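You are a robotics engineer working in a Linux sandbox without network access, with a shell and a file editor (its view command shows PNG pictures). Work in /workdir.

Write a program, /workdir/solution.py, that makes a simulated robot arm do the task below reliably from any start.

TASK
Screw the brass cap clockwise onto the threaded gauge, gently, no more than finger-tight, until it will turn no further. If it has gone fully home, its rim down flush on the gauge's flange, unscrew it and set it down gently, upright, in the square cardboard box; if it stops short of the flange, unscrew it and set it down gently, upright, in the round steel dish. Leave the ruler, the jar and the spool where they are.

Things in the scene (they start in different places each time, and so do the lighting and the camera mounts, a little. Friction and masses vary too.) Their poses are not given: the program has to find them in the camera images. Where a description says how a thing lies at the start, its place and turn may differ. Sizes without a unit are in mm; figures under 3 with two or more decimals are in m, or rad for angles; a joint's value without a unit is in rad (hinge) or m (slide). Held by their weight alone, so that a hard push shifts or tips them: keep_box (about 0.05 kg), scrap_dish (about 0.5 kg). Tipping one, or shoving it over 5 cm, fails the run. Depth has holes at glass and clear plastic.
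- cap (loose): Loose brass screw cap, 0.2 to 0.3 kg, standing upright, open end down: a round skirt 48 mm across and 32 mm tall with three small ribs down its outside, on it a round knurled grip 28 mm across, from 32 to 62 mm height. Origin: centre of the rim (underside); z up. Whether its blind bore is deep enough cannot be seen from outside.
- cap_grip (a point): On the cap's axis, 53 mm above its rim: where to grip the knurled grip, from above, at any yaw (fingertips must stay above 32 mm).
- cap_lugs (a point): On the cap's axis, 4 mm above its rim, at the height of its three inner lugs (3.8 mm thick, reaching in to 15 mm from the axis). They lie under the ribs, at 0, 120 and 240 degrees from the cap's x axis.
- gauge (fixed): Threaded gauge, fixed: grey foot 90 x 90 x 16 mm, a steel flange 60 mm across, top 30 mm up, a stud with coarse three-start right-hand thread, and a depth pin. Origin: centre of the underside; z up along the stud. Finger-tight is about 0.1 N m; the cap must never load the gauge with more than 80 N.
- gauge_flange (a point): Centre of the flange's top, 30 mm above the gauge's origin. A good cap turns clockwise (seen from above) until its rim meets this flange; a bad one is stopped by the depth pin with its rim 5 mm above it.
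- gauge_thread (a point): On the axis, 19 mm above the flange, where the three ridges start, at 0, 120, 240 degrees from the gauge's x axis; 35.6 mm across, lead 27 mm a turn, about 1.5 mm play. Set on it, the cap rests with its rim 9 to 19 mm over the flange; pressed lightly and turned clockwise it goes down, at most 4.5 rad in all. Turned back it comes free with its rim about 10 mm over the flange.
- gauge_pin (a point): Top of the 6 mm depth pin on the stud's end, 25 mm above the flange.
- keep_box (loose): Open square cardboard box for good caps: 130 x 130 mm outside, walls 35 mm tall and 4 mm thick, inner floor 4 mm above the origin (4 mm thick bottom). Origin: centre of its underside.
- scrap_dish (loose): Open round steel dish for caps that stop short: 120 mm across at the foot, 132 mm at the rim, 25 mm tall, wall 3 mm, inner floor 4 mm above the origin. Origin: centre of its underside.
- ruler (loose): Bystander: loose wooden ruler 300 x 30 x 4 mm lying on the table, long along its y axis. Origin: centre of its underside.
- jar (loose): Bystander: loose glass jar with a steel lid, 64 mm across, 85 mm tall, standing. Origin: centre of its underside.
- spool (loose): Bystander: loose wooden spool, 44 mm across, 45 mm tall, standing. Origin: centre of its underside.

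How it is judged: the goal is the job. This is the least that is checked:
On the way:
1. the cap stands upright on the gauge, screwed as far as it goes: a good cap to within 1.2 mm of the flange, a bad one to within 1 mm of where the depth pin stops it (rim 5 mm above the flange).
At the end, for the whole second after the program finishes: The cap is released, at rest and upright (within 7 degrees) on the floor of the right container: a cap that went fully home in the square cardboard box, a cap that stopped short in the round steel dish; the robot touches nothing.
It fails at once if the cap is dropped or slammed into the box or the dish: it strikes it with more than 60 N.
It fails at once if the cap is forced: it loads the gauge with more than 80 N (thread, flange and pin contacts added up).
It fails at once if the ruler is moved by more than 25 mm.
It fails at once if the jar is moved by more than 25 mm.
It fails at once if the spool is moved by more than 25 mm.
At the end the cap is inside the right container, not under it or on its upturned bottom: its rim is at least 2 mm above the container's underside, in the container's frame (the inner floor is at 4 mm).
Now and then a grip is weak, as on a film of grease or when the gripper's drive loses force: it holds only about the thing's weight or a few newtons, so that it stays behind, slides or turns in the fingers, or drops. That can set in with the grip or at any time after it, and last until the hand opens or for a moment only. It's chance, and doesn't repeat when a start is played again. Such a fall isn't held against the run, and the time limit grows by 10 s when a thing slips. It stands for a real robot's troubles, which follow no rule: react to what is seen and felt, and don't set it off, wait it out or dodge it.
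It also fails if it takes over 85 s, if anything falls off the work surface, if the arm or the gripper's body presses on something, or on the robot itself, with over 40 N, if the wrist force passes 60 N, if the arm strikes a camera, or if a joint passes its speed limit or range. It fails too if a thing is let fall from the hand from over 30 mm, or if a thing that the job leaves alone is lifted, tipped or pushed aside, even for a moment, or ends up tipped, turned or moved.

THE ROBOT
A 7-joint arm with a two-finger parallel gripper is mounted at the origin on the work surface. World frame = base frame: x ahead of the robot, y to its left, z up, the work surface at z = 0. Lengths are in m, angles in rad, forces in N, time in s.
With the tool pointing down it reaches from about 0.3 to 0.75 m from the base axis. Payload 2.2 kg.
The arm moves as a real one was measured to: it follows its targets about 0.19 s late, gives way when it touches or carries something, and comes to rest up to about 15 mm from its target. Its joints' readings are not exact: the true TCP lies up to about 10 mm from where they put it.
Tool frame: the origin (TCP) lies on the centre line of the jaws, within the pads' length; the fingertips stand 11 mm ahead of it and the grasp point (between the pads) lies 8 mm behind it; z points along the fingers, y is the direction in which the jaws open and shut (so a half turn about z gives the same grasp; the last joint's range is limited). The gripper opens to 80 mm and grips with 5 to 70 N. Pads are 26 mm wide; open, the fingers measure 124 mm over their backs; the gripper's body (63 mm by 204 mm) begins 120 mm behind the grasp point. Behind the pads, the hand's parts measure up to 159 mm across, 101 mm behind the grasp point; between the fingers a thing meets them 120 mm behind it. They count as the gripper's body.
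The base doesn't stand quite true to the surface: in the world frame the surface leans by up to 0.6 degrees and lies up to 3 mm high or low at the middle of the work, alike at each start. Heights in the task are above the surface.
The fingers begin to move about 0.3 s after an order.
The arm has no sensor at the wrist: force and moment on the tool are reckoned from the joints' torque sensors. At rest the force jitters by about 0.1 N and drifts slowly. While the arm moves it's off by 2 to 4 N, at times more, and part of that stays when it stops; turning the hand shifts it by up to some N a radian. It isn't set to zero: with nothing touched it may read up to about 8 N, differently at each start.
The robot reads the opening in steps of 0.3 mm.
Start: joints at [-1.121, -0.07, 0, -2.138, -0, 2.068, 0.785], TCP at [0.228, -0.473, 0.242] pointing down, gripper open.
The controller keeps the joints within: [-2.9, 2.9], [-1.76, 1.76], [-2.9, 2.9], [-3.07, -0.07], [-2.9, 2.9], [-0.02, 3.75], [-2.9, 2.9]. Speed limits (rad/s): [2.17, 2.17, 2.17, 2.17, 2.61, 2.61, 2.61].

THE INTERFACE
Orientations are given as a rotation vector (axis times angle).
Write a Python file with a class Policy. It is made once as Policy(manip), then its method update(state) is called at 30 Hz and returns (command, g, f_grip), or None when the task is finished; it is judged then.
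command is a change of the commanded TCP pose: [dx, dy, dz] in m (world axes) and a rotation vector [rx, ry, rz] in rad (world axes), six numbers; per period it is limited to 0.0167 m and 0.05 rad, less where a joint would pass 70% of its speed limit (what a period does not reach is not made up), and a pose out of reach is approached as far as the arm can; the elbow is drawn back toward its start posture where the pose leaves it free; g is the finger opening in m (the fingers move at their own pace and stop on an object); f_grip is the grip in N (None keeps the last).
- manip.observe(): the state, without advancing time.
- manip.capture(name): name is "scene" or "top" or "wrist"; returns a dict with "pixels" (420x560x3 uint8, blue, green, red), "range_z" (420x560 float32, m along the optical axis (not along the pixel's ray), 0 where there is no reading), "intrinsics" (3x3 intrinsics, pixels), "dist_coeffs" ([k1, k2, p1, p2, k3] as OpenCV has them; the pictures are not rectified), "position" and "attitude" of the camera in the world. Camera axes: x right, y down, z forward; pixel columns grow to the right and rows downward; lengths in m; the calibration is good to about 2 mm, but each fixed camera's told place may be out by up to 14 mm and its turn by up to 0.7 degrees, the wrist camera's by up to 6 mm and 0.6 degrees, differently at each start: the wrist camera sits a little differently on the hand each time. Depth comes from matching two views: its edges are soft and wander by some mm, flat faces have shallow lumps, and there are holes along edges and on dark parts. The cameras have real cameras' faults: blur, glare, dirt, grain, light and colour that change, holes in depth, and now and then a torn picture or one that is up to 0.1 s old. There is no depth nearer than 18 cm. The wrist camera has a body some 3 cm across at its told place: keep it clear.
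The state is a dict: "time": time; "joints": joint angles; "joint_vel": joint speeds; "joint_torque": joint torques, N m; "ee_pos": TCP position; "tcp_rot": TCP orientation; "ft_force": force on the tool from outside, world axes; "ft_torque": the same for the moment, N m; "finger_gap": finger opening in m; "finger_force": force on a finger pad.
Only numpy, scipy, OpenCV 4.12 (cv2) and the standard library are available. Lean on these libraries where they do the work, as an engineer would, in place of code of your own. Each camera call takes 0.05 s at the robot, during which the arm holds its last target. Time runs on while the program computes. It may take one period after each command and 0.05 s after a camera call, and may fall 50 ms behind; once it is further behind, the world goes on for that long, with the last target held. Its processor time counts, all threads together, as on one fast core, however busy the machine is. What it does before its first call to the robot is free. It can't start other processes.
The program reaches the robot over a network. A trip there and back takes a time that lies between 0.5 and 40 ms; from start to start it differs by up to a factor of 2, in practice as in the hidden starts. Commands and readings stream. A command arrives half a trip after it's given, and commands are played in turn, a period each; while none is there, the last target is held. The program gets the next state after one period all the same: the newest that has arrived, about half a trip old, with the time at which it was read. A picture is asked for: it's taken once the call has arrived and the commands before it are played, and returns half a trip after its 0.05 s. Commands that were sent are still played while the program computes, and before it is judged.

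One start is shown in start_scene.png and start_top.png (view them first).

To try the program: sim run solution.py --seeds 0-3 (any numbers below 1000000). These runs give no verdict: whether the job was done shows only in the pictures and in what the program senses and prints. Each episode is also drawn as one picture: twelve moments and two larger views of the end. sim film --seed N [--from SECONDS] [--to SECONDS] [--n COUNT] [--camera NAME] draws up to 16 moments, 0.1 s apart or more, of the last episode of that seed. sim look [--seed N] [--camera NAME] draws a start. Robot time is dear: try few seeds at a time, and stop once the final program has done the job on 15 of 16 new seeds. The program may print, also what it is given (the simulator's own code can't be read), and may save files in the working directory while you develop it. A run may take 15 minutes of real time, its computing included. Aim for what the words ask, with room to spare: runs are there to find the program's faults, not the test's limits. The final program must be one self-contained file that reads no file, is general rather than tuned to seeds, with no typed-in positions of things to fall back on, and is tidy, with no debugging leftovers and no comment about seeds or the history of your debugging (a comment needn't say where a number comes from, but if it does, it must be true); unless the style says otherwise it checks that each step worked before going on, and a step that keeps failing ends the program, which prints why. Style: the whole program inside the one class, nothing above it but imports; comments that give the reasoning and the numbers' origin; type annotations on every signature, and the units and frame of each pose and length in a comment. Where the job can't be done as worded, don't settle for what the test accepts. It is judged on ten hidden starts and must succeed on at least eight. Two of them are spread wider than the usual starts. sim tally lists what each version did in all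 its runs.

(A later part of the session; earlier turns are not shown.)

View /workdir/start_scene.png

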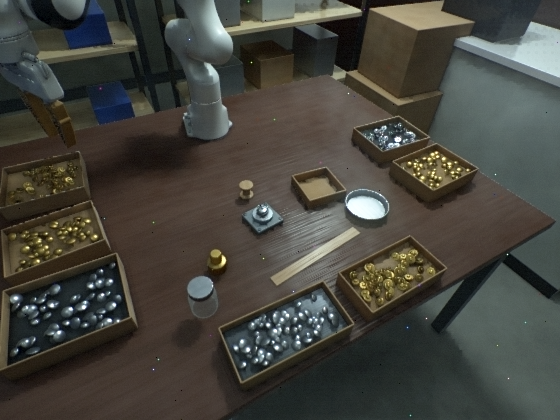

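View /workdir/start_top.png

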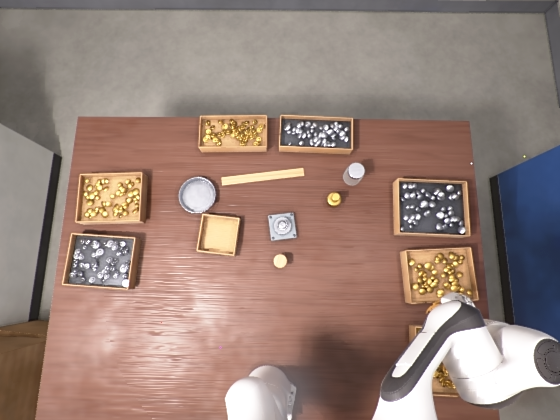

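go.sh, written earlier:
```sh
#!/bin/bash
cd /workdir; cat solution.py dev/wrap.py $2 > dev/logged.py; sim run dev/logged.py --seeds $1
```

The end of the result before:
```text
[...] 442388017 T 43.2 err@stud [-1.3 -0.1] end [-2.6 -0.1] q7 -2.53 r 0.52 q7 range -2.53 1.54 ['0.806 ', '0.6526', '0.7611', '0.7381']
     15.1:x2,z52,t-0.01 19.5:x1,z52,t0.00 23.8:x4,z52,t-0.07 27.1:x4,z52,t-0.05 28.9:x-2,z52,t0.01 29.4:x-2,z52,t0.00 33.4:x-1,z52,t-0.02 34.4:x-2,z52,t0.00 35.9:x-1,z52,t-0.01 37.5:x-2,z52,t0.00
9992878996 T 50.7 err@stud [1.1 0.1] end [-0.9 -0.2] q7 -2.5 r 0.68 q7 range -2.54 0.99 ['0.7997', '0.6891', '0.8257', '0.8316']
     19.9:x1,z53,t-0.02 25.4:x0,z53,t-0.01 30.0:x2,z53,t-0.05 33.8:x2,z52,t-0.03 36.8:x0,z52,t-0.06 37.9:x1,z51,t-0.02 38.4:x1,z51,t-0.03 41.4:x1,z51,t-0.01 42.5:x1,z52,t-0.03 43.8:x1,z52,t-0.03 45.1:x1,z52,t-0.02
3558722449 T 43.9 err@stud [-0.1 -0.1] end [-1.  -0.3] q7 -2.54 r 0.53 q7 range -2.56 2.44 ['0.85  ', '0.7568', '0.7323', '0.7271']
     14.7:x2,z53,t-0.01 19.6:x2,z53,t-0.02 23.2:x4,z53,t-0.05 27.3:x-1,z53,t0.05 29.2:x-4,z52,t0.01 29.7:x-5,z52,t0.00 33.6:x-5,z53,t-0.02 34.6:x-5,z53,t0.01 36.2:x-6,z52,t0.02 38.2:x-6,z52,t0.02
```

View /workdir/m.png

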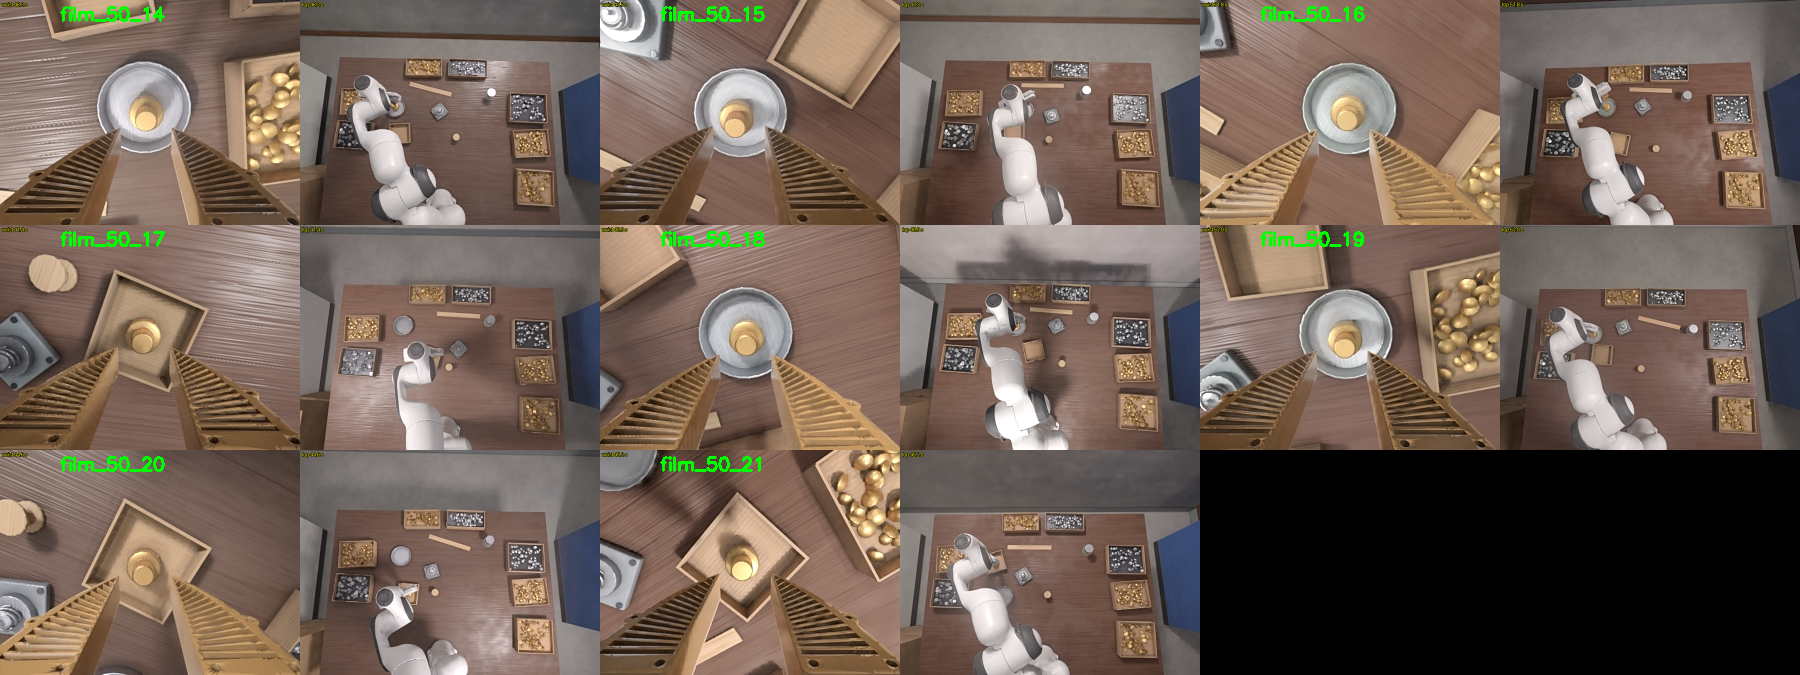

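```bash
cd /workdir && sed -n 1,430p solution.py
```

```bash
cd /workdir && sed -n '431,$p' solution.py
```

```bash
cd /workdir && cat dev/go.sh dev/wrap.py dev/ed.py dev/ends.py dev/summ.py; sim tally; ls
```

```text
from collections import deque
from dataclasses import dataclass
from typing import Any, Generator, Optional

import cv2
import numpy as np
from scipy.optimize import least_squares
from scipy.spatial.transform import Rotation


class Policy:
    """Try a brass cap on a thread gauge and sort it by how far it goes down.

    The top camera gives rough places and the wrist camera exact ones, both from depth
    alone, which does not change with the light. The cap is turned with the weakest grip,
    so the pads are a slip clutch that keeps it finger-tight. The verdict is the height
    of its shoulder in the wrist camera.

    Units: m, rad, s, N. "World" is the base frame as the joint readings put it; "tool" is
    the TCP frame. Those readings and the table's lean make the table look tilted by up to
    some 0.03 rad, so every thing is kept with the table's normal seen next to it, and a
    "height" is measured from the table along that normal.

    The steps are generators that yield one arm command a period.
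    """

    class Failed(Exception):
        """A step keeps failing: the program ends."""

    class Retry(Exception):
        """A step did not work: find the cap again and go on from where it is."""

    @dataclass
    class Spot:
        """Where a thing stands, or a place on the table."""

        foot: np.ndarray  # centre of its underside, world, m
        up: np.ndarray  # its axis, a unit vector, world; but for a tilted cap the table's normal

        def at(self, height: float) -> np.ndarray:
            """The point (world, m) `height` m above the spot."""
            return self.foot + height * self.up

        def height(self, points: np.ndarray) -> np.ndarray:
            """Heights (m) of points (world, m) above the spot."""
            return (points - self.foot) @ self.up

    @dataclass
    class View:
        """One depth picture."""

        frame: dict  # as the camera returned it
        eye: np.ndarray  # camera's place, world, m
        turn: np.ndarray  # camera's axes in the world, 3x3
        points: np.ndarray  # per pixel, world, m; NaN without depth
        heights: np.ndarray  # per pixel, m above the table; NaN without depth
        table: Any  # a Spot on the table's plane

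    Steps = Generator[np.ndarray, None, Any]

    # Sizes from the task's description, m. Heights are above each thing's own underside.
    CAP_TOP, CAP_SHOULDER, GRIP_RADIUS, SKIRT_RADIUS = 0.062, 0.032, 0.014, 0.024
    FOOT_TOP, FLANGE_TOP, FLANGE_RADIUS, PIN_TOP = 0.016, 0.030, 0.030, 0.055
    CAUGHT = 0.010  # with its rim lower over the flange, the cap is held by the thread
    SHORT_GAP = 0.005  # rim over the flange when the depth pin stops the cap
    FLOOR = 0.004  # inner floor of the box and of the dish
    LEAD = 0.027 / (2 * np.pi)  # m per rad
    FINGERTIP = 0.011  # ahead of the TCP, tool z
    # Each thing from above, as nested steps (is it square, half width, height), m. The
    # containers' walls are drawn thicker than they are, as the depth pictures show them.
    SHAPES = {
        "cap": ((False, 0.014, 0.062), (False, 0.024, 0.032)),
        "gauge": ((False, 0.016, 0.049), (False, 0.030, 0.030), (True, 0.045, 0.016)),
        "box": ((True, 0.0585, 0.004), (True, 0.0665, 0.035)),
        "dish": ((False, 0.060, 0.004), (False, 0.066, 0.025)),
    }

    DT = 1 / 30
    LAG = 0.19  # s that the arm follows late
    CELL = 0.003  # m, side of a height map's cell: about one pixel of the top camera
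    GRASP_HEIGHT = 0.052  # m, TCP over the rim: the fingertips stay 9 mm off the shoulder
    LOOK_HEIGHT = 0.065  # m, TCP over the cap's top, which is then beyond the 18 cm of no depth
    OPEN = 0.050  # m, 11 mm a side round the knurled grip, yet slim between neighbours
    EMPTY = 0.018  # m, an opening with no cap in it; the soft fingers read 24 to 27 mm on the cap
    FIRM, LIGHT = 20.0, 5.0  # N; the light grip slips at 2 * 5 N * 14 mm * friction, ~0.1 N m
    # How far (m) the arm's target may lead the hand upward, which bounds the force in contact
    # (about 1 N per mm). As measured, the empty hand starts to sink at -0.002, and one that
    # holds the cap to rise at +0.012.
    SINK, CARRY, PULL = -0.005, 0.012, 0.021
    WOUND, UNWOUND = 2.65, -2.55  # rad, last joint: a stroke of 5.2 rad inside its +-2.9
    TURN_RATE = 1.1  # rad/s on the thread
    # Once down on its stop the cap still turns through the thread's play, 0.6 to 0.8 rad as
    # measured by its ribs, before it is tight. The overrun adds some slip to that.
    BACKLASH, OVERRUN = 0.8, 1.05  # rad
    TIME_LIMIT = 85.0

    def __init__(self, manip: Any) -> None:
        self.manip = manip
        self.state = manip.observe()
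        self.rays: dict[str, np.ndarray] = {}  # per camera and pixel, camera frame, z = 1

        # The pose last commanded (world; m), the sum of all changes sent.
        self.sent_pos = np.array(self.state["ee_pos"])
        self.sent_rot = self.tool_rot()
        # The pose wanted: `point` (tool, m; the TCP or the held cap's rim centre) at `goal`
        # (world, m), the fingers pointing against `up` (world), turned by `yaw` (rad) about it.
        self.point = np.zeros(3)
        self.goal = self.sent_pos.copy()
        self.up = np.array([0.0, 0.0, 1.0])
        self.yaw = float(np.arctan2(*self.sent_rot.as_matrix()[1::-1, 0]))
        # The outer loop (see `tick`); all in the world frame.
        self.expected = self.goal.copy()  # m, the goal delayed as the arm delays it
        self.error = np.zeros(3)  # m
        self.error_rate = np.zeros(3)  # m/s
        self.trim = np.zeros(3)  # m
        self.tilt_trim = np.zeros(3)  # rad
        self.trim_axes = np.ones(3)  # how much of the trim's rate applies along x, y, z
        self.levelling = True
        self.trail = deque([self.goal], maxlen=5)  # m, the last places; a loss is felt that late

        self.opening, self.grip = self.OPEN, self.FIRM  # m, N
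        self.holding = False
        self.swing = 0.0  # rad that the held cap's top leans toward the tool's +x
        self.press = self.SINK  # m, the lead that rests the cap's weight and 1 to 2 N on something
        # The wrist camera on the hand (tool; m), as told and as calibrated.
        self.told_mount: tuple[np.ndarray, Rotation]
        self.mount: tuple[np.ndarray, Rotation]

        self.map = np.zeros(0)  # heights (m) of the scene from the top camera
        self.map_corner = np.array([0.15, -0.60])  # world xy (m) of cell [0, 0]; covers the reach
        self.map_shift = np.zeros(2)  # m, from the top camera's world to the arm's
        self.rough: dict[str, list[np.ndarray]] = {}  # candidates, top camera's world xy, m
        self.table: Policy.Spot  # as last seen by the wrist camera
        self.gauge: Policy.Spot
        self.container: Optional[Policy.Spot] = None
        self.verdict: Optional[str] = None  # the container that the cap belongs in
        self.steps = self.run()

    def update(self, state: dict) -> Optional[tuple[np.ndarray, float, float]]:
        """One period: the change of pose (world; m, rad), opening (m) and grip (N)."""
        self.state = state
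        try:
            return next(self.steps), self.opening, self.grip
        except StopIteration:
            return None
        except self.Failed as reason:
            print(f"Stopped at {state['time']:.1f} s: {reason}")
            return None

    # ------------------------------------------------------------------ the job

    def run(self) -> Steps:
        """Pick, try, unscrew, put away; after a mishap go on from wherever the cap is."""
        self.learn_told_mount()
        self.survey()
        yield from self.find_gauge()
        guesses = self.rough["cap"]
        for _ in range(5):
            try:
                cap = yield from self.find_cap(guesses)
                yield from self.sort_cap(cap)
                print(f"Done: the cap stands in the {self.verdict}")
                return
            except self.Retry as reason:
                print(f"At {self.state['time']:.1f} s {reason}; looking for the cap again")
                guesses = [self.trail[0][:2] - self.map_shift]
                yield from self.set_down()
                yield from self.let_go()
        raise self.Failed("the cap keeps getting away")

    def sort_cap(self, cap: Spot) -> Steps:
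        """Do what is left to do for a cap that stands at `cap`."""
        if self.is_put_away(cap):
            return
        gap = self.gauge.height(cap.foot) - self.FLANGE_TOP
        if np.linalg.norm(cap.foot - self.gauge.at(self.FLANGE_TOP + gap)) < 0.020:
            yield from self.grasp(cap, max(self.UNWOUND + self.turn_to_free(gap), self.state["joints"][6]))
            yield from self.unscrew()
        else:
            yield from self.grasp(cap, None)
        if self.verdict is None:
            yield from self.seat()
            yield from self.grade()
            yield from self.unscrew()
        yield from self.put_away()

    def find_cap(self, guesses: list[np.ndarray]) -> Steps:
        """Look for the cap at `guesses` (top camera's world xy, m), and return its spot."""
        for guess in guesses:
            xy = guess + self.map_shift
            height = max(self.CAP_TOP + self.LOOK_HEIGHT, self.table.height(self.goal))
            yield from self.travel(self.table_at(xy), height)
            cap = yield from self.look("cap", xy)
            if cap is not None:
                # Once picked up, the cap is no obstacle.
                cv2.circle(self.map, self.map_pixel(cap.foot), round(0.036 / self.CELL), 0, -1)
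                return cap
        raise self.Failed("no upright cap in sight")

    def find_gauge(self) -> Steps:
        """Measure the gauge with the hand turned two ways, which also calibrates the camera.

        The last look is from the arm posture in which the cap will be put on, so that the
        joints' errors are the same both times.
        """
        for guess in self.rough["gauge"]:
            yield from self.glide(np.array([*guess, 0.140]), speed=0.25)  # well above the 85 mm jar
            for joint7 in (self.UNWOUND, 0.5, self.UNWOUND):
                first = yield from self.look("gauge", guess)
                if first is None:
                    break
                sights = [(self.state["ee_pos"], self.tool_rot(), first)]
                yield from self.glide(first.at(self.PIN_TOP + self.LOOK_HEIGHT), first.up, joint7)
                second = yield from self.look("gauge", first.foot[:2])
                sights.append((self.state["ee_pos"], self.tool_rot(), second))
                if second is not None and self.calibrate(sights):
                    self.map_shift = self.gauge.foot[:2] - guess
                    return
        raise self.Failed("the gauge could not be measured")

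    def calibrate(self, sights: list[tuple[np.ndarray, Rotation, Spot]]) -> bool:
        """Correct the wrist camera's mount and set the gauge's spot; False if the sights disagree.

        Each sight is the TCP's pose (world; m) and where the gauge seemed to be from there.
        It stays put, so whatever it seems to move is the mount's error. A shift along the
        last joint's axis and a turn about it can't be seen so, and do no harm.
        """
        eye, turn = self.told_mount

        def seen(fix: np.ndarray) -> np.ndarray:
            """Per look, foot (world, m) and normal, the mount shifted fix[:2] m and tilted fix[2:] rad."""
            tilt = Rotation.from_rotvec([*fix[2:], 0])
            rows = []
            for pos, rot, spot in sights:
                foot = eye + [*fix[:2], 0] + tilt.apply(rot.inv().apply(spot.foot - pos) - eye)
                rows.append([*(pos + rot.apply(foot)), *(rot * tilt * rot.inv()).apply(spot.up)])
            return np.array(rows)

        fit = least_squares(lambda fix: np.subtract(*seen(fix)), np.zeros(4))
        # The mount is told to within 6 mm and 0.0105 rad; twice that is a bad picture.
        if np.abs(fit.fun).max() > 0.002 or np.any(np.abs(fit.x) > [0.012, 0.012, 0.021, 0.021]):
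            return False
        self.mount = (eye + [*fit.x[:2], 0], Rotation.from_rotvec([*fit.x[2:], 0]) * turn)
        true = seen(fit.x)[1]
        self.gauge = self.table = self.Spot(true[:3], true[3:])
        return True

    def grasp(self, cap: Spot, joint7: Optional[float]) -> Steps:
        """Grip the cap at `cap` along its axis, with the last joint near `joint7` rad (None: as now)."""
        yield from self.glide(cap.at(self.CAP_TOP + 0.030), cap.up, joint7)
        yield from self.settle(0.004)
        yield from self.glide(cap.at(self.GRASP_HEIGHT), speed=0.04)
        yield from self.settle(0.0012, 2.0)
        yield from self.close(self.FIRM)

    def seat(self) -> Steps:
        """Carry the cap to the gauge and rest it on the thread."""
        yield from self.travel(self.gauge, self.PIN_TOP + 0.020, self.UNWOUND)
        yield from self.glide(self.gauge.at(self.PIN_TOP + 0.020))
        yield from self.settle(0.002)
        self.check_hold(3)
        yield from self.lower(self.gauge, self.PIN_TOP, 0.0008)

    def grade(self) -> Steps:
        """Screw the cap down until it goes no further, and set the verdict.

        Each stroke goes a little past the next place where the cap may stop, first the
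        depth pin and then the flange: a long slip would walk the hand off the cap's axis.
        A cap that stops short may only have slipped in the fingers, so it counts as bad
        once a fresh grip takes it no further either.
        """
        self.grip = self.LIGHT
        yield from self.wait(0.4)
        gap, fresh = self.rim_gap(), False
        for _ in range(8):
            to_pin = gap - self.SHORT_GAP
            if abs(to_pin) < 0.0015 and fresh:
                angle = 0.55  # would take a good cap 2.4 mm further
            else:
                angle = max(to_pin if to_pin > -0.0015 else gap, 0.0) / self.LEAD + self.OVERRUN
            angle = min(angle, self.WOUND - self.state["joints"][6])
            yield from self.turn_down(angle)
            before, gap = gap, self.rim_gap()
            print(f"Turned {angle:.1f} rad: rim from {before * 1000:.1f} to {gap * 1000:.1f} mm over the flange")
            # The heights repeat to some 0.4 mm.
            slipped = angle - (before - gap) / self.LEAD > self.BACKLASH
            stopped = fresh and before - gap < 0.0011
            if (slipped and gap < 0.0007) or (stopped and gap < 0.0012):
                self.verdict = "box"
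                return
            if stopped and abs(gap - self.SHORT_GAP) < 0.0015:
                self.verdict = "dish"
                return
            if stopped or gap > self.CAUGHT:
                raise self.Retry("the cap did not run down the thread")
            needed = gap / self.LEAD + self.OVERRUN
            fresh = slipped or self.state["joints"][6] + needed > self.WOUND + 0.15
            if fresh:
                yield from self.regrip(gap, min(self.WOUND - needed, self.state["joints"][6]))
        raise self.Failed("the cap never came to a stop on the thread")

    def rim_gap(self) -> float:
        """The held cap's rim over the flange, m."""
        return self.check_hold(3) - self.FLANGE_TOP

    def turn_down(self, angle: float) -> Steps:
        """Turn clockwise by `angle` rad, pressing lightly."""
        # It is the grip that has to stay on the gauge's axis, or the cap would lean.
        self.steer_by(self.point * [0, 0, 1])
        self.goal = self.gauge.at(self.gauge.height(self.goal))
        self.trim_axes, self.levelling = np.array([1.0, 1.0, 0.0]), True
        count = max(int(np.ceil(angle / (self.TURN_RATE * self.DT))), 1)
        for _ in range(count):
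            self.yaw -= angle / count
            self.lean(-0.008, self.press)
            yield self.tick()
        self.trim_axes = np.zeros(3)
        yield from self.wait(0.45)

    def regrip(self, gap: float, joint7: float) -> Steps:
        """Grip afresh, the last joint at `joint7` rad, the cap whose rim is `gap` m over the flange."""
        yield from self.open()
        yield from self.glide(self.gauge.at(self.FLANGE_TOP + gap + self.GRASP_HEIGHT), self.gauge.up, joint7)
        yield from self.settle(0.0012, 1.5)
        yield from self.close(self.LIGHT)

    def turn_to_free(self, gap: float) -> float:
        """The turn back (rad) that frees a tight cap `gap` m over the flange, with 3 mm to spare."""
        return max((self.CAUGHT + 0.003 - gap) / self.LEAD + self.BACKLASH, 0.0)

    def unscrew(self) -> Steps:
        """Turn the cap back until the thread lets go of it, and lift it off the stud."""
        self.grip, self.trim_axes = self.FIRM, np.zeros(3)
        yield from self.wait(0.3)
        # Never past the angle at which it went on: it is free there.
        angle = min(self.turn_to_free(self.rim_gap()), self.state["joints"][6] - self.UNWOUND + 0.1)
        self.goal = self.gauge.at(self.gauge.height(self.goal))
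        self.trim_axes = np.array([0.5, 0.5, 0.0])
        for _ in range(round(angle / (self.TURN_RATE * self.DT))):
            self.yaw += self.TURN_RATE * self.DT
            self.lean(0.015, self.CARRY)
            yield self.tick()
        yield from self.wait(0.3)
        if self.rim_gap() < self.CAUGHT - 0.001:
            raise self.Retry("the cap did not turn back")
        for _ in range(round(3.5 / self.DT)):
            # Should a lug still catch, turning on frees it.
            if self.lean(0.020, self.PULL) and self.state["joints"][6] > self.UNWOUND - 0.1:
                self.yaw += 0.5 * self.TURN_RATE * self.DT
            yield self.tick()
            if self.gauge.height(self.position()) > self.PIN_TOP:
                self.check_hold()
                return
        raise self.Retry("the cap did not come off the stud")

    def put_away(self) -> Steps:
        """Set the cap down in the container of the verdict, and see that it stands there."""
        for guess in self.rough[self.verdict]:
            xy = guess + self.map_shift
            yield from self.travel(self.table_at(xy), self.PIN_TOP + 0.010)
            self.check_hold()
            self.container = yield from self.look(self.verdict, xy)
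            if self.container is not None:
                break
        else:
            raise self.Failed(f"the {self.verdict} was not found")
        # A cap tightened on the pin comes off askew; the hand leans to bring it upright.
        up = self.container.up - self.swing * self.tool_rot().apply([1, 0, 0])
        yield from self.glide(self.container.at(self.PIN_TOP), up / np.linalg.norm(up))
        yield from self.settle(0.008)
        self.check_hold()
        yield from self.glide(self.container.at(self.FLOOR + 0.020), speed=0.05)
        yield from self.lower(self.container, self.FLOOR + 0.008, 0.010)
        yield from self.let_go()
        cap = yield from self.look("cap", self.container.foot[:2])
        if cap is None or not self.is_put_away(cap):
            raise self.Retry(f"the cap was not seen standing in the {self.verdict}")

    def is_put_away(self, cap: Spot) -> bool:
        """Whether a cap at `cap` stands upright on the floor of the container it belongs in."""
        if self.container is None:
            return False
        offset = cap.foot - self.container.at(self.FLOOR)
        # The dish's floor, the smaller, leaves the cap's axis 33 mm of room; 0.06 rad is half
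        # the tilt allowed.
        return bool(np.linalg.norm(offset) < 0.036 and abs(self.table.height(cap.foot) - self.FLOOR) < 0.0025
                    and cap.up @ self.table.up > np.cos(0.06))

    # ------------------------------------------------------------------ the hand

    def close(self, force: float) -> Steps:
        """Close on the knurled grip with `force` N."""
        self.opening, self.grip = 0.0, force
        for _ in range(60):
            yield self.tick()
            if self.state["finger_force"] > 0.8 * force or self.state["finger_gap"] < self.EMPTY:
                break
        self.trim_axes = np.zeros(3)
        yield from self.wait(0.2)
        self.holding = True
        self.check_hold()

    def open(self) -> Steps:
        """Stop pressing or pulling, and open the fingers."""
        self.holding = False
        self.steer_by(np.zeros(3))
        self.goal = self.goal + ((self.position() - self.goal) @ self.up) * self.up
        self.expected = self.goal.copy()
        self.opening = self.OPEN
        for _ in range(60):
            yield self.tick()
            if self.state["finger_gap"] > self.OPEN - 0.004:
                break
        else:
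            raise self.Failed("the fingers do not open")
        self.trim_axes, self.levelling = np.ones(3), True

    def set_down(self) -> Steps:
        """If the cap is still in the hand, take it straight down until something carries it."""
        self.holding, self.trim_axes, self.levelling = False, np.zeros(3), False
        held_back = 0
        while self.EMPTY < self.state["finger_gap"] < 2 * self.GRIP_RADIUS and held_back < 10:
            held_back = held_back + 1 if self.lean(-0.020, self.SINK) else 0
            yield self.tick()

    def let_go(self) -> Steps:
        """Open, and rise clear of the cap to where the camera can see it."""
        yield from self.open()
        self.trim = np.zeros(3)  # learnt going down, it would swing the rising fingers aside
        yield from self.glide(self.goal + 0.025 * self.up, speed=0.04)
```

```text
        yield from self.glide(self.goal + (self.LOOK_HEIGHT - 0.020) * self.table.up, self.table.up)

    def check_hold(self, pictures: int = 1) -> float:
        """See that the cap is in the hand, and steer by its rim from now on.

        Returns the rim's height (m); all is the median over `pictures` good pictures.
        """
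        found = []
        for _ in range(pictures + 2):
            rim = self.measure_held(self.capture("wrist"))
            if rim is not None:
                found.append([*rim[0], *rim[1:]])
            if len(found) == pictures:
                *point, height, self.swing = np.median(found, axis=0)
                self.steer_by(np.array(point))
                return float(height)
        raise self.Retry("the cap was not in the hand")

    # ------------------------------------------------------------------ motion

    def tool_rot(self) -> Rotation:
        """The tool's orientation in the world, as read."""
        return Rotation.from_rotvec(self.state["tcp_rot"])

    def position(self) -> np.ndarray:
        """Where the steered point is (world, m), as read."""
        return self.state["ee_pos"] + self.tool_rot().apply(self.point)

    def wanted_rot(self) -> Rotation:
        """The tool's wanted orientation in the world."""
        lean = Rotation.from_rotvec(np.cross([0, 0, 1], self.up))
        return lean * Rotation.from_euler("xz", [np.pi, self.yaw])

    def yaw_for(self, xy: np.ndarray, joint7: Optional[float]) -> float:
        """The yaw (rad) that has the last joint at `joint7` rad (None: as now) over `xy` (world, m).

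        With the tool pointing down, yaw = bearing + pi/4 - last joint, as at the start pose.
        """
        swing = np.arctan2(xy[1], xy[0])
        if joint7 is None:
            return self.yaw + swing - np.arctan2(self.goal[1], self.goal[0])
        return swing + np.pi / 4 - joint7

    def steer_by(self, point: np.ndarray) -> None:
        """Steer `point` (tool, m) from now on, without moving the hand."""
        shift = self.wanted_rot().apply(point - self.point)
        self.point, self.goal, self.expected = point, self.goal + shift, self.expected + shift

    def tick(self) -> np.ndarray:
        """This period's command: the wanted pose plus the outer loop's trims.

        Friction parks the arm some mm off its target, more than the thread's play, so an
        integrator trims the target. With the arm's delay its gain must stay near 2/s, or it
        swings; while the hand is stuck it may be higher, to get through the friction in
        time. It rests during fast moves, whose errors are lag.
        """
        if self.state["time"] > self.TIME_LIMIT + 8:
            raise self.Failed("out of time")
        if self.holding and self.state["finger_gap"] < self.EMPTY:
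            raise self.Retry("the fingers closed on nothing")
        rot = self.wanted_rot()
        self.expected = self.expected + (self.goal - self.expected) * self.DT / (self.LAG + self.DT)
        self.trail.append(self.position())
        error = self.expected - self.position()
        self.error_rate += 0.6 * ((error - self.error) / self.DT - self.error_rate)
        self.error = error
        if np.linalg.norm(self.goal - self.expected) < 0.004:
            stuck = np.abs(self.error_rate) < 0.0015
            rate = 2.0 * error + 3.0 * stuck * np.clip(error, -0.001, 0.001)
            self.trim = np.clip(self.trim + self.trim_axes * rate * self.DT, -0.025, 0.025)
            if self.levelling:
                # The wrist joints stick, then jump; chasing the last 0.006 rad would only hunt.
                tilt = np.cross(self.tool_rot().apply([0, 0, 1]), -self.up)
                tilt -= np.clip(tilt, -0.006, 0.006)
                self.tilt_trim = np.clip(self.tilt_trim + 2.0 * tilt * self.DT, -0.04, 0.04)
        rot = Rotation.from_rotvec(self.tilt_trim) * rot
        move = self.goal + self.trim - rot.apply(self.point) - self.sent_pos
        turn = (rot * self.sent_rot.inv()).as_rotvec()
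        # Just inside the controller's limits, so that all that is sent is also done.
        move *= 0.016 / max(np.linalg.norm(move), 0.016)
        turn *= 0.049 / max(np.linalg.norm(turn), 0.049)
        self.sent_pos = self.sent_pos + move
        self.sent_rot = Rotation.from_rotvec(turn) * self.sent_rot
        return np.concatenate([move, turn])

    def wait(self, seconds: float) -> Steps:
        """Hold the goal."""
        for _ in range(round(seconds / self.DT)):
            yield self.tick()

    def settle(self, tolerance: float, seconds: float = 2.5) -> Steps:
        """Wait, for `seconds` at most, until the hand stays within `tolerance` m of the goal."""
        near = 0
        for _ in range(round(seconds / self.DT)):
            yield self.tick()
            miss = (self.goal - self.position()) * [1, 1, 0.4]  # height matters less
            near = near + 1 if np.linalg.norm(miss) < tolerance else 0
            if near >= 5:
                return
        if np.linalg.norm(miss) > 0.008:
            raise self.Retry("the arm did not reach its goal")

    def glide(self, goal: np.ndarray, up: Optional[np.ndarray] = None,
              joint7: Optional[float] = None, speed: float = 0.20) -> Steps:
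        """Move straight to `goal` (world, m) at a mean `speed` m/s, easing in and out.

        The hand ends square to the normal `up` (world) with its last joint at `joint7` rad;
        None keeps either.
        """
        start = np.array([*self.goal, *self.up, self.yaw])
        end = np.array([*goal, *(self.up if up is None else up), self.yaw_for(goal, joint7)])
        way = np.linalg.norm(goal - self.goal)
        # A mean of 1.05 rad/s peaks at 1.4, below the controller's 1.5.
        seconds = max(way / speed, 2.5 * np.sqrt(way), abs(end[6] - self.yaw) / 1.05,
                      np.linalg.norm(end[3:6] - self.up) / 0.3, self.DT)
        count = int(np.ceil(seconds / self.DT))
        share = (np.arange(count) + 0.5) / count
        pace = np.minimum(np.minimum(share, 1 - share), 0.25)
        for done in np.cumsum(pace) / pace.sum():
            pose = start + done * (end - start)
            self.goal, self.up, self.yaw = pose[:3], pose[3:6], pose[6]
            yield self.tick()

    def table_at(self, xy: np.ndarray) -> Spot:
        """The spot at `xy` (world, m), by the table's plane as last seen."""
        return self.Spot(np.array([*xy, -self.table.height(np.array([*xy, 0.0]))]), self.table.up)

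    def map_pixel(self, point: np.ndarray) -> tuple[int, int]:
        """Column and row of `point` (world, m) in the scene's map."""
        row, column = (point[:2] - self.map_shift - self.map_corner) / self.CELL
        return round(column), round(row)

    def travel(self, spot: Spot, height: float, joint7: Optional[float] = None) -> Steps:
        """Go to at least `height` m over `spot`, as low as the things on the way allow."""
        way = np.zeros(self.map.shape, np.uint8)
        # 55 mm to each side: the fingers' backs (46 mm), and the error of the map.
        cv2.line(way, self.map_pixel(self.goal), self.map_pixel(spot.foot), 1, round(0.110 / self.CELL))
        hangs = 0.0 if self.holding else self.FINGERTIP
        height = max(height, self.map[way > 0].max() + hangs + 0.022)
        here = self.table_at(self.goal[:2])
        self.trim_axes, self.levelling = np.ones(3), True
        if here.height(self.position()) < height - 0.008:
            yield from self.glide(self.goal + (height - here.height(self.goal)) * here.up)
            yield from self.settle(0.005)
        yield from self.glide(spot.at(height), spot.up, joint7)

    def lean(self, speed: float, limit: float) -> bool:
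        """Move the goal by one period along the hand's axis at `speed` m/s, upward if positive.

        It stops where the arm's target leads the hand by `limit` m; returns whether it did.
        """
        room = limit - (self.goal + self.trim - self.position()) @ self.up
        step = speed * self.DT
        held_back = bool(room * np.sign(speed) < abs(step))
        self.goal = self.goal + (room if held_back else step) * self.up
        return held_back

    def lower(self, spot: Spot, clear: float, tolerance: float) -> Steps:
        """Lower the cap over `spot` until something carries it; nothing can above `clear` m.

        On the way there the joints' friction changes sides and pulls the hand aside until
        the trim has learnt it, so the descent slows while the cap is outside a funnel that
        narrows to `tolerance` m. Then the height's trim is frozen, so that it doesn't push.
        """
        self.levelling = False
        patience = 75  # periods
        while (left := spot.height(self.goal) - clear) > 0:
            off_centre = np.linalg.norm(self.error[:2]) > tolerance + 0.2 * left and patience > 0
            patience -= off_centre
            self.goal = spot.at(clear + left - (0.003 if off_centre else 0.012) * self.DT)
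            yield self.tick()
        self.trim_axes = np.array([1.0, 1.0, 0.0])
        self.press = self.trim @ self.up - 0.0062  # of which the cap's weight takes 3 to 5 mm
        held_back = 0
        while held_back < 6:
            held_back = held_back + 1 if self.lean(-0.012, self.press) else 0
            yield self.tick()

    # ------------------------------------------------------------------ sight

    def look(self, kind: str, xy: np.ndarray) -> Steps:
        """Return the spot of a thing near `xy` (world, m) by the wrist camera, or None.

        A picture may be 0.1 s older than its pose, so the trims rest until the hand does;
        and it may be torn, so two have to agree.
        """
        self.trim_axes, self.levelling = np.zeros(3), False
        tolerance = {"gauge": 0.0005, "cap": 0.001}.get(kind, 0.005)  # m
        still = 0
        for _ in range(60):
            yield self.tick()
            calm = (np.linalg.norm(self.error_rate) < 6 * tolerance and abs(self.state["joint_vel"][6]) < 0.05
                    and np.linalg.norm(self.goal - self.expected) < 2 * tolerance)
            still = still + 1 if calm else 0
            if still >= 3:
                break
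        spots: list[Policy.Spot] = []
        agreed = None
        for _ in range(5):
            view = self.capture("wrist")
            self.table = view.table
            spot = self.measure(view, kind, xy)
            yield self.tick()
            if spot is None:
                continue
            if any(np.linalg.norm(spot.at(0.05) - other.at(0.05)) < tolerance for other in spots):
                agreed = spot
                break
            spots.append(spot)
        self.trim_axes, self.levelling = np.ones(3), True
        return agreed

    def tool_pose(self, frame: dict) -> tuple[np.ndarray, Rotation]:
        """The TCP's pose (world; m) when the wrist picture `frame` was taken."""
        rot = Rotation.from_rotvec(frame["attitude"]) * self.told_mount[1].inv()
        return frame["position"] - rot.apply(self.told_mount[0]), rot

    def capture(self, name: str) -> View:
        """Take a depth picture, and find the table in it."""
        frame = self.manip.capture(name)
        if name == "top":
            # The median of three thins out the grain and outvotes a torn picture.
            others = [self.manip.capture(name)["range_z"] for _ in range(2)]
            depth = np.median([frame["range_z"], *others], axis=0)
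            eye, turn = frame["position"], Rotation.from_rotvec(frame["attitude"]).as_matrix()
        else:
            depth = cv2.medianBlur(frame["range_z"], 3)
            pos, rot = self.tool_pose(frame)
            eye, turn = pos + rot.apply(self.mount[0]), (rot * self.mount[1]).as_matrix()
        if name not in self.rays:
            pixels = np.indices(depth.shape)[::-1].reshape(2, -1).T.astype(np.float32)
            flat = cv2.undistortPoints(pixels[:, None], frame["intrinsics"], np.array(frame["dist_coeffs"]))
            self.rays[name] = np.dstack([flat.reshape(*depth.shape, 2), np.ones_like(depth)])
        depth = np.where(depth > 0, depth, np.nan)
        points = (self.rays[name] * depth[..., None]) @ turn.T + eye

        # Fit the plane to ever closer points; most of what lies near z = 0 is table.
        some = points[::4, ::4].reshape(-1, 3)
        some = some[np.abs(some[:, 2]) < 0.04]
        if len(some) < 200:
            raise self.Failed(f"the {name} camera does not show the table")
        table = self.Spot(np.array([*some[:, :2].mean(0), np.percentile(some[:, 2], 30)]), np.eye(3)[2])
        for band in (0.010, 0.006, 0.004, 0.004) if name == "top" else (0.008, 0.004, 0.002, 0.0015, 0.0015):
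            near = some[np.abs(table.height(some)) < band]
            normal = np.linalg.eigh(np.cov(near.T))[1][:, 0]
            table = self.Spot(near.mean(0), normal * np.sign(normal[2]))
        return self.View(frame, eye, turn, points, table.height(points), table)

    def learn_told_mount(self) -> None:
        """Work out the wrist camera's told pose on the hand, while the arm is at rest."""
        frame = self.manip.capture("wrist")
        back = self.tool_rot().inv()
        self.told_mount = self.mount = (back.apply(frame["position"] - self.state["ee_pos"]),
                                        back * Rotation.from_rotvec(frame["attitude"]))

    def survey(self) -> None:
        """Map the scene with the top camera, and list where each thing seems to be."""
        view = self.capture("top")
        self.map, known = self.height_map(view, np.isfinite(view.heights), self.map_corner, (230, 400))
        for kind in self.SHAPES:
            # The dish's thin wall shows only some 10 mm high: taller neighbours would drown it.
            usable = known * (cv2.dilate(self.map, np.ones((3, 3))) < 0.020) if kind == "dish" else known
            hits = self.match(self.map, usable, kind, 0.005, 0.008)
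            if kind == "cap":
                # Blurred, the spool has the cap's shape, but it is 17 mm lower.
                hits.sort(key=lambda hit: 10 * abs(self.map[hit[1]] - self.CAP_TOP) - hit[0])
            self.rough[kind] = [self.map_corner + self.CELL * np.array(cell) for _, cell, _ in hits]
        # What is above 0.12 m is the arm itself, and no obstacle.
        self.map[cv2.dilate(self.map, np.ones((15, 15))) > 0.12] = 0

    def height_map(self, view: View, use: np.ndarray, corner: np.ndarray,
                   shape: tuple[int, int]) -> tuple[np.ndarray, np.ndarray]:
        """The pixels in `use` as seen from straight above, cell [0, 0] at `corner` (world xy, m).

        Returns the cells' heights (m), and 1 or 0 for whether each was seen.
        """
        heights = view.heights[use]
        feet = view.points[use][:, :2] - heights[:, None] * view.table.up[:2]
        cells = np.rint((feet - corner) / self.CELL).astype(int)
        inside = ((cells >= 0) & (cells < shape)).all(1)
        index = np.ravel_multi_index(cells[inside].T, shape)
        total, count = (cv2.GaussianBlur(np.bincount(index, weights, np.prod(shape)).reshape(shape), (0, 0), 0.7)
                        for weights in (heights[inside], np.ones(len(index))))
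        known = count > 0.2
        return np.where(known, total / np.maximum(count, 0.2), 0).astype(np.float32), known.astype(np.float32)

    def match(self, heights: np.ndarray, known: np.ndarray, kind: str, blur: float,
              lift: float) -> list[tuple[float, tuple[int, int], float]]:
        """The three places in a height map that best correlate with a thing's shape.

        The shape is blurred by `blur` m, as the camera blurs, and may stand up to `lift` m
        off the table. Returns for each the correlation, the cell and that lift (m).
        """
        steps = self.SHAPES[kind]
        square, half, _ = steps[-1]
        reach = int((half + 0.009) * (np.sqrt(2) if square else 1) / self.CELL)
        axis = np.arange(-3 * reach, 3 * reach + 1) * self.CELL / 3
        grid = axis[:, None] + 1j * axis[None, :]
        best = np.zeros(heights.shape, np.float32)
        lifts = np.zeros_like(best)
        for yaw in np.arange(0, np.pi / 2, 2 * blur / half) if square else [0.0]:
            turned = grid * np.exp(1j * yaw)
            distance = {False: np.abs(turned), True: np.maximum(abs(turned.real), abs(turned.imag))}
            shape = np.select([distance[sq] < size for sq, size, _ in steps], [top for *_, top in steps])
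            shape = cv2.GaussianBlur(shape, (0, 0), 3 * blur / self.CELL)[::3, ::3].astype(np.float32)
            window = (distance[square] < half + 0.009)[::3, ::3].astype(np.float32)
            # Moments of map and shape over the seen cells of the window, at every place.
            count, m, s, mm, ss, ms = (
                cv2.filter2D(known * heights ** i, -1, window * shape ** j, borderType=cv2.BORDER_CONSTANT)
                for i, j in ((0, 0), (1, 0), (0, 1), (2, 0), (0, 2), (1, 1)))
            m, s, mm, ss, ms = (moment / np.maximum(count, 1) for moment in (m, s, mm, ss, ms))
            spread_map, spread_shape = (np.sqrt(np.maximum(v, 1e-6)) for v in (mm - m * m, ss - s * s))
            score = (ms - m * s) / (spread_map * spread_shape)
            fits = ((count > 0.35 * window.sum()) & (m - s > -0.008) & (m - s < lift)
                    & (spread_map > 0.4 * spread_shape) & (spread_map < 1.6 * spread_shape) & (score > best))
            best[fits], lifts[fits] = score[fits], (m - s)[fits]
        hits = []
        for _ in range(3):
            row, column = map(int, np.unravel_index(best.argmax(), best.shape))
            hits.append((float(best[row, column]), (row, column), float(lifts[row, column])))
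            cv2.circle(best, (column, row), round(0.04 / self.CELL), -1, -1)
        return hits

    def detect(self, view: View, kind: str, xy: np.ndarray, lift: float) -> Optional[Spot]:
        """Find a thing to a map's cell in a wrist view, within some 7 cm of `xy` (world, m).

        It may stand up to `lift` m off the table. Returns its spot, or None.
        """
        # Blank out the fingers and a held cap, with the smear round them and round holes.
        hand = view.table.height(self.position()) - (0.0 if self.holding else self.FINGERTIP)
        blind = (~(view.heights < hand - 0.006)).astype(np.uint8)
        blind = cv2.dilate(cv2.morphologyEx(blind, cv2.MORPH_OPEN, np.ones((5, 5))), np.ones((9, 9)))
        reach = round((self.SHAPES[kind][-1][1] + 0.070) / self.CELL)
        corner = xy - reach * self.CELL
        heights, known = self.height_map(view, (blind == 0) & np.isfinite(view.heights), corner,
                                         (2 * reach + 1,) * 2)
        score, cell, lifted = self.match(heights, known, kind, 0.003, lift)[0]
        if score < 0.55:
            return None
        foot = np.array([*(corner + self.CELL * np.array(cell)), 0.0])
        foot[2] = -view.table.height(foot) / view.table.up[2]
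        return self.Spot(foot + (lifted if kind == "cap" else 0.0) * view.table.up, view.table.up)

    def sample(self, view: View, points: np.ndarray) -> np.ndarray:
        """The heights (m) that the view shows in the directions of `points` (NxMx3, world, m)."""
        pixels = cv2.projectPoints(((points - view.eye) @ view.turn).reshape(-1, 3), np.zeros(3), np.zeros(3),
                                   view.frame["intrinsics"], np.array(view.frame["dist_coeffs"]))[0]
        return cv2.remap(view.heights.astype(np.float32), pixels.reshape(*points.shape[:2], 2).astype(np.float32),
                         None, cv2.INTER_LINEAR, borderValue=np.nan)

    def fit_circle(self, view: View, spot: Spot, radius: float, top: float, drop: float) -> Optional[Spot]:
        """Centre `spot` on a round step of `radius` m whose top, `top` m up, drops by `drop` m.

        Depth edges are soft but even, so the edge is where the height is half way down.
        Returns None unless most of the outline is seen and lies on a circle of that size.
        """
        across = np.cross([0, 1, 0], spot.up)
        angles = np.linspace(0, 2 * np.pi, 72, endpoint=False)[:, None]
        spokes = np.cos(angles) * across + np.sin(angles) * np.cross(spot.up, across)
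        radii = radius + np.linspace(-0.006, 0.006, 49)
        for _ in range(2):
            # A wall that faces the camera is seen half way down; elsewhere the top hides it.
            facing = spokes @ (view.eye - spot.foot) > radius
            centres = spot.foot + np.where(facing, top - drop / 2, top)[:, None] * spot.up
            seen = self.sample(view, centres[:, None] + spokes[:, None] * radii[:, None])
            inner, outer = seen[:, :-1] - (top - drop / 2), seen[:, 1:] - (top - drop / 2)
            falls = (inner > 0) & (outer <= 0)
            good = falls.any(1)
            if good.sum() < 40:
                return None
            edge, ways = radii[falls.argmax(1)][good] + 0.000125, spokes[good]
            fit = least_squares(lambda p: p[2] + ways[:, :2] @ p[:2] - edge, [0, 0, radius],
                                loss="soft_l1", f_scale=0.0005, x_scale=0.001, gtol=None)
            shift = np.array([*fit.x[:2], 0.0])
            spot = self.Spot(spot.foot + shift - (shift @ spot.up) * spot.up, spot.up)
        return spot if abs(fit.x[2] - radius) < 0.0015 and np.median(np.abs(fit.fun)) < 0.0008 else None

    def fit_cap(self, points: np.ndarray, rough: Spot, faces: tuple[float, ...]) -> Optional[Spot]:
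        """Fit the cap's two cylinders, free to tilt, to those `points` (world, m) that lie round `rough`.

        The cap rocks on the depth pin, and let go on the stud it may lean by 0.35 rad. Returns
        None if it doesn't fit, or if a flat face at one of the heights `faces` (m) has no points.
        """
        heights = rough.height(points)
        near = np.linalg.norm(points[:, :2] - rough.foot[:2], axis=1) < 0.032
        points = points[near & (heights > 0.016) & (heights < self.CAP_TOP + 0.015)][::3]
        if len(points) < 200:
            return None

        def pose(p: np.ndarray) -> Policy.Spot:
            """The cap shifted by p[:3] m at its shoulder and tilted by p[3:] rad."""
            axis = Rotation.from_rotvec([*p[3:], 0]).apply(rough.up)
            return self.Spot(rough.at(self.CAP_SHOULDER) + p[:3] - self.CAP_SHOULDER * axis, axis)

        def distances(p: np.ndarray) -> np.ndarray:
            """Of the points from that cap's surface, m, negative inside."""
            cap = pose(p)
            along = cap.height(points)
            radial = np.linalg.norm(points - cap.foot - along[:, None] * cap.up, axis=1)
            return np.minimum(np.maximum(radial - self.SKIRT_RADIUS, along - self.CAP_SHOULDER),
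                              np.maximum(radial - self.GRIP_RADIUS, along - self.CAP_TOP))

        fit = least_squares(distances, np.zeros(5), loss="soft_l1", f_scale=0.0007, gtol=None,
                            x_scale=[0.001] * 3 + [0.03] * 2, ftol=1e-4, max_nfev=30)
        cap = pose(fit.x)
        on_surface = np.abs(fit.fun) < 0.0015
        shares = [np.mean(on_surface & (np.abs(cap.height(points) - level) < 0.0015)) for level in faces]
        return cap if on_surface.mean() > 0.6 and min(shares) > 0.12 else None

    def measure(self, view: View, kind: str, xy: np.ndarray) -> Optional[Spot]:
        """The spot of a standing thing near `xy` (world, m) in a wrist view, or None."""
        spot = self.detect(view, kind, xy, self.PIN_TOP if kind == "cap" else 0.008)
        if spot is None or kind in ("box", "dish"):
            return spot
        if kind == "gauge":
            return self.fit_circle(view, spot, self.FLANGE_RADIUS, self.FLANGE_TOP, self.FLANGE_TOP - self.FOOT_TOP)
        # Only the cap has both faces; the spool and the gauge's stud have not.
        cap = self.fit_cap(view.points.reshape(-1, 3), spot, (self.CAP_TOP, self.CAP_SHOULDER))
        if cap is not None and cap.up @ spot.up > np.cos(0.03):
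            # Within the fit's scatter of upright, so the table's normal is the better axis.
            return self.Spot(cap.at(self.GRASP_HEIGHT) - self.GRASP_HEIGHT * spot.up, spot.up)
        return cap

    def measure_held(self, view: View) -> Optional[tuple[np.ndarray, float, float]]:
        """The held cap's rim centre (tool, m), rim's height (m) and swing (rad); None if it isn't there.

        The jaws centre the cap along y, but it may slide along x and z and swing about y.
        The camera sees it from +x as a stair: knurled grip, flat shoulder, skirt.
        """
        pos, rot = self.tool_pose(view.frame)
        points = view.points.reshape(-1, 3)
        x, y, z = ((points - pos) @ rot.as_matrix()).T
        # The shoulder is the fullest 2 mm layer; 40 mm down the fingertips would lose the cap.
        levels = np.sort(z[(np.abs(y) < 0.010) & (x > 0.002) & (x < 0.036) & (z > 0.006) & (z < 0.040)])
        fill = np.searchsorted(levels, levels + 0.002) - np.arange(len(levels))
        if len(levels) == 0 or fill.max() < 150:
            return None
        rim = [0.0, 0.0, levels[fill.argmax()] + 0.001 + self.CAP_SHOULDER]
        # In front of the axis and between or below the fingers; higher up the depth gives out.
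        clear = (x > 0) & (z > 0.002) & ((np.abs(y) < 0.010) | (x > 0.015))
        cap = self.fit_cap(points[clear], self.Spot(pos + rot.apply(rim), -rot.apply([0, 0, 1])),
                           (self.CAP_SHOULDER,))
        if cap is None:
            return None
        # The stair's blurred corners lean the fit by some 0.03 rad, as measured on caps that
        # stood on the table; this takes that back.
        rim = rot.inv().apply(cap.foot - pos) * [1, 0, 1] + [0.001, 0.0, 0.0005]
        return rim, float(view.table.height(cap.foot)) - 0.0005, float(rot.inv().apply(cap.up)[0]) - 0.03
```

```text
#!/bin/bash
cd /workdir; cat solution.py dev/wrap.py $2 > dev/logged.py; sim run dev/logged.py --seeds $1

import pickle, time as _time, sys as _sys
_Base = Policy
class Policy(_Base):
    def __init__(s, manip):
        s._log=[]; s._caps=[]; s._id=_time.time_ns()%10**10; print('id',s._id); s._stack=''
        s._f=open(f'/workdir/data/run_{s._id}.pkl','wb')
        super().__init__(manip)
    def _put(s,*a): pickle.dump(a,s._f); s._f.flush()
    def _where(s):
        g=s.steps; n=[]
        while g is not None and hasattr(g,'gi_code'): n.append(g.gi_code.co_name); g=g.gi_yieldfrom
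        return '/'.join(n[1:])
    def capture(s,name):
        v=super().capture(name); f=dict(v.frame); f['pixels']=cv2.imencode('.jpg',f['pixels'])[1]; f['range_z']=np.rint(np.minimum(f['range_z'],3)*2e4).astype(np.uint16); s._put('cap',s.state['time'],name,f,v.eye,v.turn); return v
    def _say(s,*a): 
        t=f"[{s.state['time']:.1f}] "+' '.join(str(np.round(x,4)) if not isinstance(x,str) else x for x in a); s._put('say',t)
    def match(s,h,k,kind,*a):
        r=super().match(h,k,kind,*a); s._say('match',kind,[x[0] for x in r],r[0][2]); return r
    def fit_circle(s,*a):
        r=super().fit_circle(*a); s._say('circle',*(['None'] if r is None else [r.foot,r.up,a[3]])); return r
    def check_hold(s,n=1):
        r=super().check_hold(n); s._say('hold',s.point,r,s._tilt.round(2)); return r
    def calibrate(s,*a):
        r=super().calibrate(*a); s._say('mount',s.mount[0]-s.told_mount[0],(s.mount[1]*s.told_mount[1].inv()).as_rotvec(),str(r)); return r
    def update(s,st):
        r=super().update(st)
        s._put('st',st,s._where(),s.goal,s.position(),s.error,s.trim,np.cross(s.tool_rot().apply([0,0,1]),-s.up),s.grip)
        return r
    def fit_cap(s,p,r,f):
        c=super().fit_cap(p,r,f); s._tilt=np.zeros(2) if c is None else s.tool_rot().inv().apply(c.up)[:2]
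        if len(f)>1: s._say('capfit',*(['None'] if c is None else [c.foot,np.cross(r.up,c.up)]))
        return c
s=open('/workdir/solution.py').read()
def rep(a,b):
    global s
    assert s.count(a)>=1,a
    s=s.replace(a,b)
def between(a,b,new):
    global s
    i=s.index(a); j=s.index(b,i); s=s[:i]+new+s[j:]
def save(): open('/workdir/solution.py','w').write(s)
import cv2,glob,os,sys,numpy as np
F=sorted(glob.glob('pics/film_*'),key=os.path.getmtime)[-int(sys.argv[1]):]; ims=[]
for f in F:
    a=cv2.resize(cv2.imread(f)[675:],None,fx=.5,fy=.5,interpolation=cv2.INTER_AREA); cv2.putText(a,f[5:-4],(60,20),0,.6,(0,255,0),2); ims.append(a)
while len(ims)%3: ims.append(ims[0]*0)
cv2.imwrite('m.png',np.vstack([np.hstack(ims[i:i+3]) for i in range(0,len(ims),3)]))
from show import *
for fn in sorted(glob.glob('data/run_*'),key=os.path.getmtime)[-int(sys.argv[1]):]:
    L=load(fn[9:-4]); S=[r for r in L if r[0]=='st']; print(fn[9:-4],'T',round(S[-1][1]['time'],1),end=' ')
    lo=[r for r in S if 'seat/lower' in r[2]]
    G=[r[1] for r in L if r[0]=='say' and 'circle' in r[1]]
    if lo:
        z0=lo[0][3][2]-.075; e=[r[5] for r in lo if r[4][2]-z0>.0515][-1]; print('err@stud',(e[:2]*1e3).round(1),'end',(lo[-1][5][:2]*1e3).round(1),'q7',round(lo[-1][1]['joints'][6],2),'r',round(np.hypot(*lo[0][3][:2]),2),end=' ')
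    print('q7 range',round(min(r[1]['joints'][6] for r in S),2),round(max(r[1]['joints'][6] for r in S),2),[r[1].split('[')[2][:6] for r in L if r[0]=='say' and ('match box' in r[1] or 'match dish' in r[1])])
    last='';o=[]
    for r in L:
        if r[0]=='say' and 'hold' in r[1]:
            a=r[1].replace('[',' ').replace(']',' ').split(); o.append(f"{a[0]}:x{float(a[2])*1e3:.0f},z{float(a[4])*1e3:.0f},t{float(a[6])-.03:.2f}")
    print('    ',' '.join(o))
version 1, dev/explore.py: 1 runs, on seeds 1; peak wrist force 1 N, highest fall 0 mm, largest shift of a thing to be left alone 0 mm
version 2, dev/snap.py: 14 runs, on seeds 2-15; peak wrist force 0 N, highest fall 0 mm, largest shift of a thing to be left alone 0 mm
version 3, dev/explore2.py: 1 runs, on seeds 1; peak wrist force 67 N, highest fall 1 mm, largest shift of a thing to be left alone 0 mm
version 4, dev/explore2.py: 1 runs, on seeds 1; peak wrist force 3 N, highest fall 0 mm, largest shift of a thing to be left alone 0 mm
version 5, dev/logged.py: 1 runs, on seeds 1; peak wrist force 6 N, highest fall 0 mm, largest shift of a thing to be left alone 0 mm
version 6, dev/logged.py: 2 runs, on seeds 2-3; peak wrist force 6 N, highest fall 0 mm, largest shift of a thing to be left alone 0 mm
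version 7, dev/logged.py: 4 runs, on seeds 2,4-6; peak wrist force 1 N, highest fall 0 mm, largest shift of a thing to be left alone 0 mm
version 8, dev/logged.py: 4 runs, on seeds 2,4-6; peak wrist force 5 N, highest fall 0 mm, largest shift of a thing to be left alone 0 mm
version 9, dev/logged.py: 6 runs, on seeds 5,7-11; peak wrist force 15 N, highest fall 0 mm, largest shift of a thing to be left alone 0 mm
version 10, dev/logged.py: 2 runs, on seeds 9,11; peak wrist force 6 N, highest fall 0 mm, largest shift of a thing to be left alone 0 mm
version 11, dev/logged.py: 6 runs, on seeds 5,7,10-13; peak wrist force 9 N, highest fall 0 mm, largest shift of a thing to be left alone 0 mm
version 12, dev/logged.py: 8 runs, on seeds 14-21; peak wrist force 6 N, highest fall 0 mm, largest shift of a thing to be left alone 0 mm
The program as it stands hasn't run.
data
dev
m.png
m2.png
pics
solution.py
start_scene.png
start_top.png
```

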